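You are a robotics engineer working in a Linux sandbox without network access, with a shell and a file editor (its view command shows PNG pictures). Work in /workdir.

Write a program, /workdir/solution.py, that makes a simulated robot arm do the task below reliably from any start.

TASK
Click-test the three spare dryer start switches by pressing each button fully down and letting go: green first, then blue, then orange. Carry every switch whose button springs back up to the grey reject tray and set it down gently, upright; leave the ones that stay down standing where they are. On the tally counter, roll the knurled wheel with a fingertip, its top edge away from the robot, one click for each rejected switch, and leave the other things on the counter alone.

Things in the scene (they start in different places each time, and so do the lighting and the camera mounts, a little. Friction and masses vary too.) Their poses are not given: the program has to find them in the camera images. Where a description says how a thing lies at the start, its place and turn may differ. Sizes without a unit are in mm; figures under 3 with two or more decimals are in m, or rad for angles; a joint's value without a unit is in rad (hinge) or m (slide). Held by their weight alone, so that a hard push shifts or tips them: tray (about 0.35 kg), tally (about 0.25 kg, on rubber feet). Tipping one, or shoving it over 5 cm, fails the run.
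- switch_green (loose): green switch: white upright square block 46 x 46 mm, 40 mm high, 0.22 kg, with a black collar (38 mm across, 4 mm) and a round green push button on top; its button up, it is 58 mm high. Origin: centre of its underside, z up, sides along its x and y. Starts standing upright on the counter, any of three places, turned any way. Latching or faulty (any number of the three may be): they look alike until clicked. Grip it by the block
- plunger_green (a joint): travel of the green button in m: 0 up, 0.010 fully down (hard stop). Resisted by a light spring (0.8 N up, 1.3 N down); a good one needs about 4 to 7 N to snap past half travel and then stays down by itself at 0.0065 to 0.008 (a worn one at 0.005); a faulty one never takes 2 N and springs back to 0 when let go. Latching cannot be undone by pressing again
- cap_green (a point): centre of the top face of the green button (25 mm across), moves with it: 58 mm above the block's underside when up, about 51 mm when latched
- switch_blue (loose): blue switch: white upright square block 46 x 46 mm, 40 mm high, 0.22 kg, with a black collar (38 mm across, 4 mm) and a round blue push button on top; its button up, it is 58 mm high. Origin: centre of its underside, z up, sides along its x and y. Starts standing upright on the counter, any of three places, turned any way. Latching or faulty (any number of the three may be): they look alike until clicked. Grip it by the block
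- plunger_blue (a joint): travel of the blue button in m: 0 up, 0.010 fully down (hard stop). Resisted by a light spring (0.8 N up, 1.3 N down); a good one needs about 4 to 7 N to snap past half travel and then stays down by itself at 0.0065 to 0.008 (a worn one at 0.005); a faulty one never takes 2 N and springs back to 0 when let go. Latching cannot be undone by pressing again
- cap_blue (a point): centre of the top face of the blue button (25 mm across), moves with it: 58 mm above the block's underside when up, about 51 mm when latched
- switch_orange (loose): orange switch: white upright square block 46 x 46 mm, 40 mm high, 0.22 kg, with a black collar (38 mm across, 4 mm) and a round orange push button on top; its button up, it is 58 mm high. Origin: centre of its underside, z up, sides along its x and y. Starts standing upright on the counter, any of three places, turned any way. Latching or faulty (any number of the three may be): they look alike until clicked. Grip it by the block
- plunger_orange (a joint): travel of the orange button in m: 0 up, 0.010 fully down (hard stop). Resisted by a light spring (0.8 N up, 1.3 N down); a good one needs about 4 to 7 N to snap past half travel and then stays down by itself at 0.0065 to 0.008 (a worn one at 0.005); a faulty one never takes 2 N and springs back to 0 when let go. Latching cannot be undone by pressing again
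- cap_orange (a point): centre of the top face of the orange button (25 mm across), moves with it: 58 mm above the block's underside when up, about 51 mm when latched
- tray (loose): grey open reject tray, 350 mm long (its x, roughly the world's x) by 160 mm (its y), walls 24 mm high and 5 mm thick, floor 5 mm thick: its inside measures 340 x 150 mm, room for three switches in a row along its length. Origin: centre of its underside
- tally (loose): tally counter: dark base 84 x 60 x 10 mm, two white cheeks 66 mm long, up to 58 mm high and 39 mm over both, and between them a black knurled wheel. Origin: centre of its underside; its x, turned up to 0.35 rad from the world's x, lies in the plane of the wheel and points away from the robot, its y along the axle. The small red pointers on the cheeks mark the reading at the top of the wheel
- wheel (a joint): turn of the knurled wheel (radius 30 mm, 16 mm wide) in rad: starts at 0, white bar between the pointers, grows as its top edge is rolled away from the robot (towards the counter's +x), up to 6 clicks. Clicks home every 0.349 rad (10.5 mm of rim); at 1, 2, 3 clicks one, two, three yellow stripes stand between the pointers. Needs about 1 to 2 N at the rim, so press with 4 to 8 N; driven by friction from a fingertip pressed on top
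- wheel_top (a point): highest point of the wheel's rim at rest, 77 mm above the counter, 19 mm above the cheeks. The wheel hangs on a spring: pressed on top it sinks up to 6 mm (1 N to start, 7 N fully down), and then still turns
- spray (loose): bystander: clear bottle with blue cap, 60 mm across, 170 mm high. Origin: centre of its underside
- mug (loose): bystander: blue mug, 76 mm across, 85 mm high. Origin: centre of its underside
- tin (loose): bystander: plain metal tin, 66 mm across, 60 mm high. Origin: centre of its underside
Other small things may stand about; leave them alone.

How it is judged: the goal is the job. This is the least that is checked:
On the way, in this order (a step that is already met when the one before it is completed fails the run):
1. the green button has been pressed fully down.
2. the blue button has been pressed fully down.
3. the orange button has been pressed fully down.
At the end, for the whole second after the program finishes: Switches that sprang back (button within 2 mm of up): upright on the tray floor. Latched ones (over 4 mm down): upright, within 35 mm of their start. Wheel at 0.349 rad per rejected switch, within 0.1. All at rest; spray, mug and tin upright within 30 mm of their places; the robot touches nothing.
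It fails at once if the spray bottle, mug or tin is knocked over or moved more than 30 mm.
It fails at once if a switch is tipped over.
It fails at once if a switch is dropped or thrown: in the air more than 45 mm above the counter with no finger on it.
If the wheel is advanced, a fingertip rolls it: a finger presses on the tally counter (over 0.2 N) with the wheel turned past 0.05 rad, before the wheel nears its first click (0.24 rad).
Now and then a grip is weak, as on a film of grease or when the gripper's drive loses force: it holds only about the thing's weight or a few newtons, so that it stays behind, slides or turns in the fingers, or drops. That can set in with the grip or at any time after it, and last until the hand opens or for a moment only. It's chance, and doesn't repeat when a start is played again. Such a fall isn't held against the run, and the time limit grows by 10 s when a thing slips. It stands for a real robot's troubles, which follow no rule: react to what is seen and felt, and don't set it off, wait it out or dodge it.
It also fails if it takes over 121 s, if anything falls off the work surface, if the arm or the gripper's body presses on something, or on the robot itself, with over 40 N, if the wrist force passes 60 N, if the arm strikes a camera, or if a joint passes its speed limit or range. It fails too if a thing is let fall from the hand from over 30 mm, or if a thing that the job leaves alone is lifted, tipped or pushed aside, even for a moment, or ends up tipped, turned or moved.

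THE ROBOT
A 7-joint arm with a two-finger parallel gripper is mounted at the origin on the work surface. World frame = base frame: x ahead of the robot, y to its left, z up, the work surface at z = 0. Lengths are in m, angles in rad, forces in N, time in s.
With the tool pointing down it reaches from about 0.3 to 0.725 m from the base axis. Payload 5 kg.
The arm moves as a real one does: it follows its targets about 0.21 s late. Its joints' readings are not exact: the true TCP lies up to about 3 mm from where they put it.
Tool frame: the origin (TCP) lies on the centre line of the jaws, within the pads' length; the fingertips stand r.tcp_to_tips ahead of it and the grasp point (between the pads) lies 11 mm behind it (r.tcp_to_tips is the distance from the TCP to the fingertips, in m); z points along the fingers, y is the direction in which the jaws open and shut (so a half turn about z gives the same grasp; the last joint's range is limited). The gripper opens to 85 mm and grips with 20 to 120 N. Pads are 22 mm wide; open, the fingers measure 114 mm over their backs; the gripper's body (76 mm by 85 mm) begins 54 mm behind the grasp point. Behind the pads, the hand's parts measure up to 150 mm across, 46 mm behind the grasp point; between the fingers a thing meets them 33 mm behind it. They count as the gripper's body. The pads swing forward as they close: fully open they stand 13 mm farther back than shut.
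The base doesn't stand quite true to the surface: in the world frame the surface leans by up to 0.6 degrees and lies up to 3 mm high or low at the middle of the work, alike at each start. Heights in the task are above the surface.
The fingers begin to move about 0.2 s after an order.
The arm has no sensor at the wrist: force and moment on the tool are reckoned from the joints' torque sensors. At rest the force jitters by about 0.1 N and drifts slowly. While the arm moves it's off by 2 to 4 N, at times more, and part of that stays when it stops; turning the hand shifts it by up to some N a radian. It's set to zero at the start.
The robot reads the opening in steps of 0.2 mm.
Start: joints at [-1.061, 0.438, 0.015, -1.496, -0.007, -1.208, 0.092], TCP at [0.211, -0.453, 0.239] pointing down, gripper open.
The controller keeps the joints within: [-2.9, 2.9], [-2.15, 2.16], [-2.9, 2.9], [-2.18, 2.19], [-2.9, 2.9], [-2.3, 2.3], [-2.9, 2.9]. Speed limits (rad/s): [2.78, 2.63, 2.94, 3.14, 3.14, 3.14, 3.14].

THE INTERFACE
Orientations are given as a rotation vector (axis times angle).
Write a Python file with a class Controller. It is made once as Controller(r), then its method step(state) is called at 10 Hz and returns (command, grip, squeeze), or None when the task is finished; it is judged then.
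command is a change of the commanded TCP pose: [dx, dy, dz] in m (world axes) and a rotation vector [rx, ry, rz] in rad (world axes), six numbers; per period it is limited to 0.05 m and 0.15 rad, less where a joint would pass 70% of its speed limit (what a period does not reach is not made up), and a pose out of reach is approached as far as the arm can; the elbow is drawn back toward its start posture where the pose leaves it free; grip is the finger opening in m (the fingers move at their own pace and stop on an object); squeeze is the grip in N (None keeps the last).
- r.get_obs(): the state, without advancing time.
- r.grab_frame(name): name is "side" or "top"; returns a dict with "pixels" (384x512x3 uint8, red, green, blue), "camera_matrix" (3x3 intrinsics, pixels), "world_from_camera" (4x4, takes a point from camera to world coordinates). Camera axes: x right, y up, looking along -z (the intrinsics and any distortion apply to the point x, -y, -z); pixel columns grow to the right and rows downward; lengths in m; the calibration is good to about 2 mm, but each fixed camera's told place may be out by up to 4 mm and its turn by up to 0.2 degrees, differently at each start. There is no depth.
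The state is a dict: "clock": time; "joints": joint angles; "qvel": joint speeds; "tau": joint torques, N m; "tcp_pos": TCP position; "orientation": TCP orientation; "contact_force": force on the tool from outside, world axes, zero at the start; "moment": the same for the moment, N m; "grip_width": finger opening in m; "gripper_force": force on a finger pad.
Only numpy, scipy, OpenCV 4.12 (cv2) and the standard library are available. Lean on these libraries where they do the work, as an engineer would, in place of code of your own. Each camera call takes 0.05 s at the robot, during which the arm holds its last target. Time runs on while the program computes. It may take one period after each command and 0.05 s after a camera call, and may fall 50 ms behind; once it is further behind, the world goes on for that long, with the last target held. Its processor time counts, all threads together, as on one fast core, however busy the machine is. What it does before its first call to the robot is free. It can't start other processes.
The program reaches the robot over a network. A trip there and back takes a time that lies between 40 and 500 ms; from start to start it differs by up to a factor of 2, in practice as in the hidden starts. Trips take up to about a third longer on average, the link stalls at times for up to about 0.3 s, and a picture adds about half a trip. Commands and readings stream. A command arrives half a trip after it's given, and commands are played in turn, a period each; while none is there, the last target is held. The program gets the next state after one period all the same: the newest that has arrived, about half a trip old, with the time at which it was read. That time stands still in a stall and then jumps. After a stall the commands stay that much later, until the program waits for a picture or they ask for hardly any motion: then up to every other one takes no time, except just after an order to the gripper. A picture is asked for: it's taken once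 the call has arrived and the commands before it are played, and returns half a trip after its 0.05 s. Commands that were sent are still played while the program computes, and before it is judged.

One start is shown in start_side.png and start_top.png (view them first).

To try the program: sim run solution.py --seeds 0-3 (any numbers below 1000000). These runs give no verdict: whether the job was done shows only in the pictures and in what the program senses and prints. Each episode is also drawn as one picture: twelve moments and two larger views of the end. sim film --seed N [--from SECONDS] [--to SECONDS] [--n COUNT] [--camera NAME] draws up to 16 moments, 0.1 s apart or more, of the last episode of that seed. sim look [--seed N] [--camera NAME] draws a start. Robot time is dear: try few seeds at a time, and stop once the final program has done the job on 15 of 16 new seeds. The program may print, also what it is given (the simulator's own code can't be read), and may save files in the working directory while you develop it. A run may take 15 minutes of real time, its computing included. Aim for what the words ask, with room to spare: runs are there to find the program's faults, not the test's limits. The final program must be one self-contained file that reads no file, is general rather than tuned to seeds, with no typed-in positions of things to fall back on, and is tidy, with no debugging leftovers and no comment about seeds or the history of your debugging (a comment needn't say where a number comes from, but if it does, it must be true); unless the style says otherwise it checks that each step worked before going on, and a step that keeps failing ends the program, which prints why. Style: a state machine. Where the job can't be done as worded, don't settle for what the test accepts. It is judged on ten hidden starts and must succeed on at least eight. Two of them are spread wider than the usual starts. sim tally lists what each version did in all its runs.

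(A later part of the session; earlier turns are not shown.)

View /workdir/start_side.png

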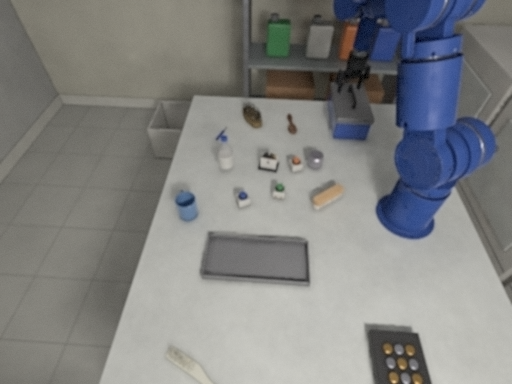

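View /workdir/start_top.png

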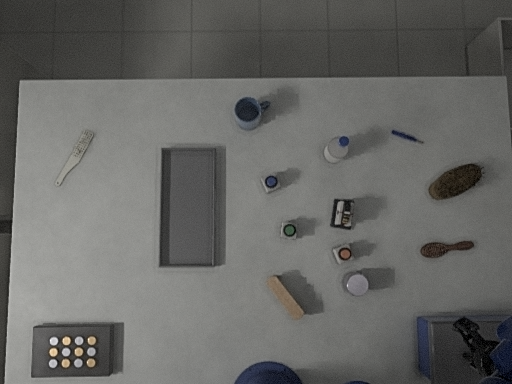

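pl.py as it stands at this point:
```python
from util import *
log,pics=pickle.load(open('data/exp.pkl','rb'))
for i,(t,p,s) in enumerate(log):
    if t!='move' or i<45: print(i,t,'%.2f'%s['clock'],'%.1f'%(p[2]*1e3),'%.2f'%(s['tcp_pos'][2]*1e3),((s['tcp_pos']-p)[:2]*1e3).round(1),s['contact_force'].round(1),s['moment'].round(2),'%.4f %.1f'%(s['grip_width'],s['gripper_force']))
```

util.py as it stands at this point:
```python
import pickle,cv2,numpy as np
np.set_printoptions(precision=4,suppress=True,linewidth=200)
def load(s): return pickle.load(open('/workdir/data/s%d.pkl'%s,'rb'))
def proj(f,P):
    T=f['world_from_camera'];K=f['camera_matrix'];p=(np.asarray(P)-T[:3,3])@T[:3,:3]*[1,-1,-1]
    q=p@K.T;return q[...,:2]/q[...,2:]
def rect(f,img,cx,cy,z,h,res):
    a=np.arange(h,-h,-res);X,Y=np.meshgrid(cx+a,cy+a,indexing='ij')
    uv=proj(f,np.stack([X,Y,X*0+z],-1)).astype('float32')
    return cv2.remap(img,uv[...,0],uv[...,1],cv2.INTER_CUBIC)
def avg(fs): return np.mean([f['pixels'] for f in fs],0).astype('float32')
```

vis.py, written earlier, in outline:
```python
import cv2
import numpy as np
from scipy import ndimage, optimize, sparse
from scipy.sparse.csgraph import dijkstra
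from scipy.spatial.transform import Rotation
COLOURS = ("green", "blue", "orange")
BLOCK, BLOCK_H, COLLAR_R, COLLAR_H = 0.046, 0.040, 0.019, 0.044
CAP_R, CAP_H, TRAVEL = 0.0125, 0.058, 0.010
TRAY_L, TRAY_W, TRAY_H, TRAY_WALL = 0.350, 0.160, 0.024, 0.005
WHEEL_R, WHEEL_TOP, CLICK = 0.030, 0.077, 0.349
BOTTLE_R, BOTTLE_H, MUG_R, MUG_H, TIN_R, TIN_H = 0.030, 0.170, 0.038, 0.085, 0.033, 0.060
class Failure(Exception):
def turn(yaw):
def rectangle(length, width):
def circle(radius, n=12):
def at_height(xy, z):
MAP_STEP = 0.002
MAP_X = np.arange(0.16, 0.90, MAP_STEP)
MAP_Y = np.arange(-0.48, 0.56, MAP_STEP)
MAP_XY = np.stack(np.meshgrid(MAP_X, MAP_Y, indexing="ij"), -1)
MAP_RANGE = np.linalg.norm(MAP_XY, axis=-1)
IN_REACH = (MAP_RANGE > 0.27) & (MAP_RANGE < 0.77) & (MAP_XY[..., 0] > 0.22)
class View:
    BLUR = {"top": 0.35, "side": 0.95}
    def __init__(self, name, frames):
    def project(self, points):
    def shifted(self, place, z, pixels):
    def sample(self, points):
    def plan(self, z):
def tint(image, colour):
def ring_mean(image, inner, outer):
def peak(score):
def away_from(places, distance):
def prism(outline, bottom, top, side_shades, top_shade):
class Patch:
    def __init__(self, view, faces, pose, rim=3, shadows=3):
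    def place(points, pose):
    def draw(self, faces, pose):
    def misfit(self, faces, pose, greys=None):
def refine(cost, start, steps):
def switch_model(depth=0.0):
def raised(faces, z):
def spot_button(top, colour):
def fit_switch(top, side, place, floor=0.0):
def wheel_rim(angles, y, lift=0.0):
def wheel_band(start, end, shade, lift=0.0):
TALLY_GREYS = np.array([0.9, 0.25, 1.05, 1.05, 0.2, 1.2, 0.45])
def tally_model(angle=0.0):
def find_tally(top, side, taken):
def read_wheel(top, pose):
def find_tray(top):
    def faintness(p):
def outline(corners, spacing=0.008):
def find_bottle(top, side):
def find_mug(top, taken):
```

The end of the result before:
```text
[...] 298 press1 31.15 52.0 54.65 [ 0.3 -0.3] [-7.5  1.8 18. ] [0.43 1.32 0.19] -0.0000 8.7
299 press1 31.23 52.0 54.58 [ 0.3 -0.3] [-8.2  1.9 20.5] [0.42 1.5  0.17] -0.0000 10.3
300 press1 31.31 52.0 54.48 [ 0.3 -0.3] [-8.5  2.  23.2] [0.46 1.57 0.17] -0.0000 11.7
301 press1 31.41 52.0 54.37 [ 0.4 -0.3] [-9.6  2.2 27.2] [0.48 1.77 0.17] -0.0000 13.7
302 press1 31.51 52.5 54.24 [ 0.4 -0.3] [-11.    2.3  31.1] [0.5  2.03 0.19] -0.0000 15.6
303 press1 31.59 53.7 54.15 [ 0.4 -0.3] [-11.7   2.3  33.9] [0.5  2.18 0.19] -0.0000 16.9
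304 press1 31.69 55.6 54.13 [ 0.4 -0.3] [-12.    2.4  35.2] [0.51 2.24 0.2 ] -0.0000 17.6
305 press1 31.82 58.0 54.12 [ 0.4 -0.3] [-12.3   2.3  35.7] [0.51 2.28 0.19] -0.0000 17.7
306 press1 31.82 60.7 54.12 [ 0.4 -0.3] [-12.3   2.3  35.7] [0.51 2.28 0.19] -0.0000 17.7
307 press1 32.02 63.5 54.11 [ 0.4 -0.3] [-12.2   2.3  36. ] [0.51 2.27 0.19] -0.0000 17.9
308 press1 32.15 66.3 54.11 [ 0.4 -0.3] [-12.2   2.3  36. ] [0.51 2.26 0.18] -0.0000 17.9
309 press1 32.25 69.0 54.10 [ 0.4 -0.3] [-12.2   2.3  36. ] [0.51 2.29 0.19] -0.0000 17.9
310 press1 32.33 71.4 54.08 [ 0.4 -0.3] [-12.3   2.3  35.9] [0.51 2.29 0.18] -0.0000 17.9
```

```bash
cd /workdir; cp data/exp.pkl data/exp0.pkl; python3 pl.py | grep -E "press2|wheel" | awk 'NR%2==0' | cut -c1-110
```

View /workdir/pics/film_22_0.png

```text
340 press2 35.33 72.4 75.72 [-0.6 -1.4] [-5.9 -1.5 -0.8] [-0.25  0.99  0.25] 0.0000 0.0
342 press2 35.52 71.8 73.64 [ 0.  -0.7] [-5.3 -2.9 -0.5] [-0.51  0.93  0.21] 0.0000 0.0
344 press2 35.70 71.2 73.71 [ 0.1 -0.4] [-5.6 -2.4 -0.6] [-0.43  0.97  0.21] 0.0000 0.0
346 press2 35.97 70.6 73.80 [ 0.1 -0.3] [-6.5 -2.6  0.3] [-0.43  1.11  0.25] 0.0000 0.0
348 press2 36.15 70.0 73.16 [-0.  -0.4] [-5.2 -1.8  0.5] [-0.27  0.89  0.22] 0.0000 0.0
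350 press2 36.32 69.4 72.03 [-0.4 -0.5] [-5.1 -0.8 -0.9] [-0.18  0.88  0.21] 0.0000 0.0
352 press2 36.46 68.8 71.64 [-0.4 -0.5] [-6.1 -1.1 -0.8] [-0.22  1.06  0.27] 0.0000 0.0
354 press2 36.76 68.2 70.76 [-0.4 -0.5] [-6.6 -1.4 -0.8] [-0.28  1.14  0.27] 0.0000 0.0
356 press2 36.96 67.6 70.16 [-0.4 -0.5] [-5.3 -0.8  0. ] [-0.14  0.9   0.24] 0.0000 0.0
358 press2 37.15 67.0 69.58 [-0.4 -0.5] [-5.3 -1.5  0.2] [-0.23  0.91  0.22] 0.0000 0.0
360 press2 37.36 66.4 68.99 [-0.4 -0.6] [-5.1 -2.8  0. ] [-0.47  0.89  0.2 ] 0.0000 0.0
362 press2 37.46 65.8 68.67 [-0.4 -0.5] [-4.5 -2.9  0.6] [-0.47  0.77  0.16] 0.0000 0.0
364 press2 37.76 65.2 67.77 [-0.4 -0.5] [-5.5 -3.4  0.8] [-0.54  0.94  0.2 ] 0.0000 0.0
366 press2 37.92 64.6 67.33 [-0.3 -0.5] [-5.6 -2.5  0.6] [-0.4   0.94  0.22] 0.0000 0.0
368 press2 38.13 64.0 66.69 [-0.3 -0.5] [-5.6 -2.6 -0.7] [-0.47  0.96  0.22] 0.0000 0.0
370 press2 38.34 63.4 66.10 [-0.2 -0.5] [-3.9 -2.5 -0.3] [-0.43  0.68  0.15] 0.0000 0.0
372 press2 38.57 62.8 65.45 [-0.1 -0.4] [-4.2 -2.1 -0.3] [-0.38  0.73  0.17] 0.0000 0.0
374 press2 38.76 62.2 64.91 [-0.1 -0.4] [-4.5 -1.9 -0. ] [-0.35  0.78  0.17] 0.0000 0.3
376 press2 38.97 61.6 64.34 [-0.  -0.4] [-5.  -1.1 -0.3] [-0.22  0.87  0.18] 0.0000 0.3
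378 press2 39.15 61.0 63.80 [ 0.1 -0.3] [-5.8  0.1  0.3] [-0.01  1.    0.24] -0.0000 0.4
380 press2 39.31 60.4 63.37 [ 0.2 -0.3] [-6.  -1.1  0.1] [-0.22  1.06  0.25] -0.0000 0.4
382 press2 39.57 59.8 62.64 [ 0.3 -0.3] [-5.8 -0.3  0.6] [-0.07  1.01  0.23] -0.0000 0.6
384 press2 39.68 59.2 62.34 [ 0.4 -0.2] [-6.8 -0.3  2.4] [-0.04  1.18  0.26] -0.0000 1.0
386 press2 39.97 58.6 61.57 [ 0.5 -0.2] [-6.8 -0.6  3.9] [-0.11  1.21  0.24] -0.0000 2.0
388 press2 40.12 58.0 61.14 [ 0.6 -0.2] [-7.2 -0.9  3.6] [-0.2   1.29  0.26] -0.0000 2.3
390 press2 40.35 57.4 60.45 [ 0.8 -0.1] [-6.3 -1.1  3. ] [-0.19  1.13  0.25] -0.0000 1.8
392 press2 40.57 56.8 59.76 [0.9 0.1] [-5.6  0.2 -0.2] [0.02 0.95 0.25] 0.0000 0.0
394 press2 40.71 56.2 59.39 [1.  0.1] [-5.8  0.1  0.6] [0.05 0.98 0.26] 0.0000 0.0
396 press2 40.91 55.6 58.90 [1.1 0.1] [-6.7  0.1  0.4] [0.05 1.14 0.31] 0.0000 0.0
398 press2 41.15 55.0 58.18 [1.1 0.1] [-5.6 -0.5 -0.1] [-0.1   0.97  0.24] 0.0000 0.0
400 press2 41.36 54.4 57.25 [ 0.3 -0.3] [-4.1 -0.7  0.1] [-0.15  0.7   0.19] 0.0000 0.5
402 press2 41.57 53.8 56.66 [ 0.3 -0.2] [-5.6  0.1  0.3] [-0.    0.96  0.25] 0.0000 0.5
404 press2 41.74 53.2 56.05 [ 0.2 -0.3] [-4.6  0.1  0.4] [0.01 0.76 0.25] 0.0000 0.6
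406 press2 41.91 52.6 55.46 [-0.  -0.4] [-4.4 -0.7  0.6] [-0.14  0.75  0.22] 0.0000 0.6
408 press2 42.10 52.0 54.93 [-0.  -0.4] [-4.8 -1.6  0.7] [-0.32  0.85  0.18] 0.0000 1.0
410 press2 42.33 51.7 54.55 [ 0.1 -0.4] [-7.8 -1.5 12.3] [-0.27  1.4   0.19] 0.0000 6.8
412 press2 42.56 51.7 54.23 [ 0.1 -0.4] [-9.9 -0.8 23.2] [-0.13  1.82  0.19] 0.0000 11.9
414 press2 42.76 51.7 53.96 [ 0.2 -0.4] [-11.3  -0.3  32.1] [-0.03  2.12  0.17] 0.0000 16.4
416 press2 42.91 52.2 53.75 [ 0.2 -0.5] [-12.6   0.5  38.8] [0.11 2.4  0.18] 0.0000 19.7
418 press2 43.15 55.3 53.64 [ 0.2 -0.5] [-13.5   0.5  42.5] [0.14 2.53 0.19] 0.0000 21.4
420 press2 43.28 60.5 53.63 [ 0.2 -0.5] [-13.4   0.8  42.8] [0.18 2.54 0.2 ] 0.0000 21.6
422 press2 43.54 66.2 53.64 [ 0.2 -0.5] [-13.2   1.1  42.5] [0.24 2.48 0.21] 0.0000 21.4
424 press2 43.75 71.4 53.67 [ 0.2 -0.5] [-13.2   1.9  41.5] [0.41 2.46 0.23] 0.0000 20.9
426 press2 43.88 74.5 53.82 [ 0.  -0.5] [-6.8  3.5 36.3] [0.71 1.2  0.19] 0.0000 18.6
428 press2 44.06 75.0 56.37 [-2.2 -1.1] [-4.3 -2.3 -0.3] [-0.43  0.73  0.22] 0.0000 0.5
430 press2 44.35 75.0 68.35 [-0.7 -0.7] [-7.1 -1.6 -1.7] [-0.36  1.25  0.31] 0.0000 0.0
469 wheel 48.25 91.4 94.16 [-0.3 -0.4] [-5.8 -1.9 -0.4] [-0.32  1.    0.23] 0.0000 0.0
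471 wheel 48.41 90.8 93.12 [-0.  -0.5] [-4.9 -1.  -0.3] [-0.19  0.84  0.21] 0.0000 0.0
473 wheel 48.63 90.2 92.22 [-0.1 -0.3] [-5.1 -1.4 -0.5] [-0.25  0.88  0.19] 0.0000 0.0
475 wheel 48.86 89.6 91.51 [-0.1 -0.2] [-4.6 -0.2  0.7] [0.   0.77 0.21] 0.0000 0.0
477 wheel 49.06 89.0 90.88 [-0.2 -0.2] [-4.9 -0.1  0.2] [0.   0.82 0.23] 0.0000 0.0
479 wheel 49.26 88.4 90.32 [-0.2 -0.2] [-5.6 -0.4  0.7] [-0.04  0.93  0.24] 0.0000 0.0
481 wheel 49.43 87.8 89.83 [-0.1 -0.2] [-5.1 -0.7  0.3] [-0.1   0.87  0.21] 0.0000 0.0
483 wheel 49.64 87.2 89.31 [-0.1 -0.2] [-4.7 -1.4 -0.9] [-0.26  0.83  0.19] 0.0000 0.0
485 wheel 49.87 86.6 88.76 [-0.1 -0.2] [-4.5 -1.7 -0.2] [-0.3   0.77  0.18] 0.0000 0.0
487 wheel 50.07 86.0 88.32 [-0.  -0.3] [-4.4 -1.3 -0.2] [-0.22  0.75  0.17] 0.0000 0.0
489 wheel 50.24 85.4 87.97 [ 0.  -0.3] [-4.6 -1.3 -0.2] [-0.23  0.77  0.19] 0.0000 0.0
491 wheel 50.42 84.8 87.62 [ 0.1 -0.4] [-4.2 -1.  -0.6] [-0.18  0.73  0.17] 0.0000 0.0
493 wheel 50.65 84.2 87.17 [ 0.2 -0.4] [-4.5 -1.1 -0.7] [-0.21  0.79  0.18] 0.0000 0.0
495 wheel 50.73 83.6 87.00 [ 0.2 -0.4] [-4.6 -1.5 -0.7] [-0.27  0.79  0.18] 0.0000 0.0
497 wheel 50.99 83.0 86.53 [ 0.3 -0.5] [-4.8 -1.5 -0.7] [-0.29  0.84  0.2 ] 0.0000 0.0
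499 wheel 51.22 82.4 86.18 [ 0.4 -0.5] [-5.3 -1.6 -0.6] [-0.28  0.92  0.21] 0.0000 0.0
501 wheel 51.44 81.8 85.83 [ 0.5 -0.6] [-5.3 -1.  -1.1] [-0.2   0.94  0.22] 0.0000 0.0
503 wheel 51.62 81.2 85.57 [ 0.6 -0.6] [-4.7 -0.7 -0.4] [-0.13  0.82  0.21] 0.0000 0.0
505 wheel 51.86 80.6 83.44 [ 0.3 -0.5] [-3.8 -2.1  0.1] [-0.41  0.62  0.18] -0.0000 0.7
507 wheel 51.98 80.0 82.95 [ 0.3 -0.4] [-4.8 -2.4  0.4] [-0.49  0.79  0.22] -0.0000 0.9
509 wheel 52.18 79.4 82.49 [ 0.3 -0.4] [-4.6 -2.7 -0.3] [-0.58  0.79  0.23] -0.0000 1.1
511 wheel 52.36 78.8 81.86 [ 0.2 -0.4] [-4.1 -2.9 -0.1] [-0.63  0.68  0.21] -0.0000 1.4
513 wheel 52.63 78.2 80.86 [ 0.2 -0.4] [-3.  -3.2  1.7] [-0.66  0.47  0.18] -0.0000 1.9
515 wheel 52.84 77.9 80.31 [ 0.2 -0.4] [-1.9 -3.   2.3] [-0.64  0.28  0.15] -0.0000 2.2
517 wheel 53.02 77.9 79.74 [ 0.2 -0.4] [-1.9 -2.5  3.6] [-0.51  0.27  0.17] -0.0000 2.4
519 wheel 53.25 77.9 79.06 [ 0.2 -0.4] [-1.4 -2.2  5.5] [-0.39  0.16  0.14] -0.0000 2.8
521 wheel 53.43 77.9 78.68 [ 0.2 -0.4] [-2.3 -1.7  5.8] [-0.31  0.29  0.19] -0.0000 2.9
523 wheel 53.62 77.9 78.56 [ 0.  -0.4] [-2.4 -1.7  5.8] [-0.31  0.32  0.19] -0.0000 3.0
525 wheel 53.80 77.9 78.49 [-1.1 -0.3] [-2.7 -2.1  5.8] [-0.38  0.37  0.2 ] -0.0000 3.0
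527 wheel 54.06 77.9 78.46 [-2.9 -0.2] [-2.5 -2.3  6. ] [-0.41  0.33  0.21] -0.0000 3.0
529 wheel 54.27 77.9 78.44 [-5. -0.] [-3.2 -2.2  6.5] [-0.37  0.46  0.2 ] -0.0000 3.1
531 wheel 54.36 77.9 78.44 [-7.1  0.1] [-4.4 -1.9  6.2] [-0.35  0.7   0.22] -0.0000 3.0
533 wheel 54.59 77.9 77.51 [-8.4  0.1] [-5.5 -0.2 23.8] [-0.06  0.86  0.22] -0.0000 12.1
535 wheel 54.84 77.9 77.51 [-5.7 -0.4] [-5.3  3.  23.7] [0.58 0.91 0.24] -0.0000 12.0
537 wheel 55.02 77.9 77.45 [-4.3 -0.6] [-7.5  4.6 23.8] [0.86 1.37 0.27] -0.0000 12.7
539 wheel 55.19 77.9 77.45 [-2.4 -0.8] [-5.   5.3 24.5] [1.02 0.96 0.21] -0.0000 12.8
541 wheel 55.42 77.9 77.42 [-0.8 -1.1] [-4.3  7.2 25.4] [1.39 0.85 0.17] -0.0000 13.3
543 wheel 55.66 77.9 77.39 [-0.  -1.1] [-4.2  6.4 25.9] [1.27 0.85 0.18] -0.0000 13.2
545 wheel 55.83 78.7 77.40 [ 0.  -1.1] [-4.4  6.  25.3] [1.18 0.87 0.18] -0.0000 13.0
547 wheel 56.02 83.6 77.41 [ 0.1 -1.1] [-4.4  5.7 25.2] [1.14 0.88 0.18] -0.0000 12.9
549 wheel 56.25 90.8 77.41 [ 0.1 -1.1] [-4.5  5.3 24.8] [1.04 0.91 0.18] -0.0000 12.9
551 wheel 56.43 97.2 77.42 [ 0.2 -1. ] [-4.4  5.  24.7] [0.98 0.89 0.15] -0.0000 12.9
553 wheel 56.66 100.0 78.02 [-1.2 -0.4] [-5.4 -0.1 10.6] [0.02 0.97 0.24] -0.0000 5.3
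```

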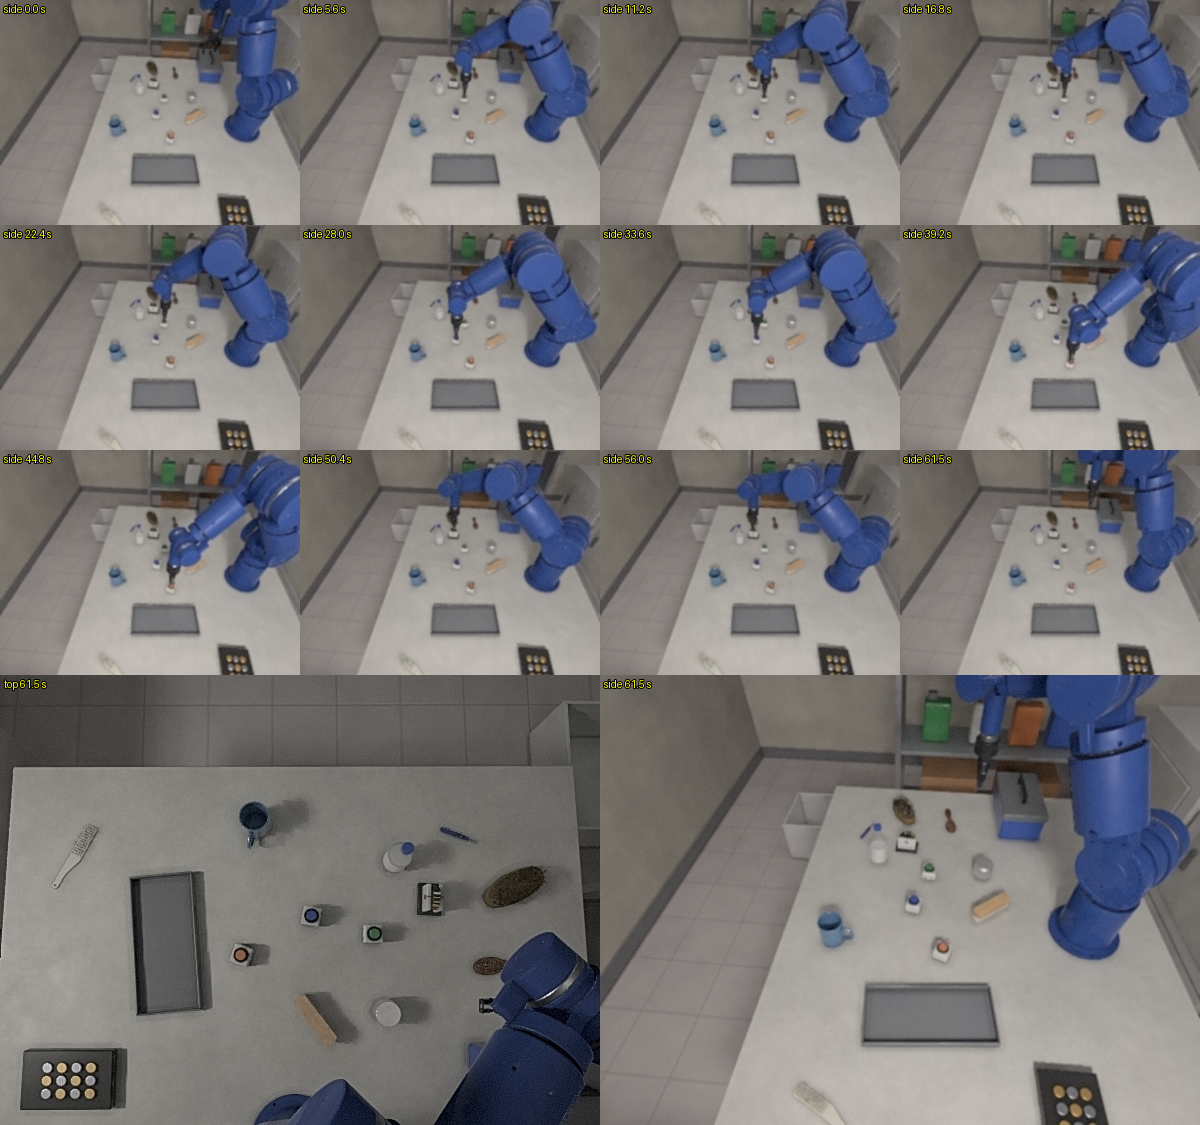

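```bash
cd /workdir; cat > t3.py <<'E'
from util import *
from vis import *
log,pics=pickle.load(open('data/exp0.pkl','rb'))
rows=[]
for d in pics:
    top=View('top',d['top']);side=View('side',d['side'])
    sw=[fit_switch(top,side,spot_button(top,c)[0]) for c in COLOURS];print(sw)
    ta,ta2=find_tally(top,side,[p[0][:2] for p in sw]);print(ta,ta2,read_wheel(top,ta))
    row=[]
    for v,P in [(top,ta),(side,ta)]+[(side,p[0]) for p in sw]:
        if not rows: pass
        c=(v.project(np.array([*P[:2],.04]))).round().astype(int)
        im=v.image[c[1]-20:c[1]+20,c[0]-20:c[0]+20]
        row.append(np.clip(cv2.resize(im,None,fx=9,fy=9,interpolation=cv2.INTER_CUBIC)*180,0,255).astype('uint8')[...,::-1])
    rows.append(np.hstack(row))
cv2.imwrite('pics/m.png',np.vstack(rows))
E
python3 t3.py
```

View /workdir/pics/m.png

```text
[(array([ 0.5049, -0.1983, -0.0377]), array([ 0.5003, -0.1996])), (array([ 0.5516, -0.0411,  1.3941]), array([ 0.5468, -0.0457])), (array([0.4545, 0.1334, 1.2109]), array([0.4515, 0.1259]))]
    [0.82 0.65 0.45 0.33 0.32 0.3  0.3  0.28] [0.82 0.33 0.32]
[ 0.5916 -0.3467 -0.0692] [ 0.5866 -0.345 ] (np.float64(-0.01999999999999935), np.float32(1.0351899))
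[(array([ 0.5023, -0.198 ,  0.0004]), array([ 0.4976, -0.2003])), (array([ 0.548 , -0.0414,  1.3947]), array([ 0.5438, -0.0464])), (array([0.4519, 0.1322, 1.1805]), array([0.4484, 0.1265]))]
    [0.76 0.57 0.42 0.33 0.33 0.31 0.3  0.29] [0.76 0.31 0.33]
[ 0.592  -0.3469 -0.0636] [ 0.5866 -0.3448] (np.float64(0.18000000000000083), np.float32(1.0293472))
```

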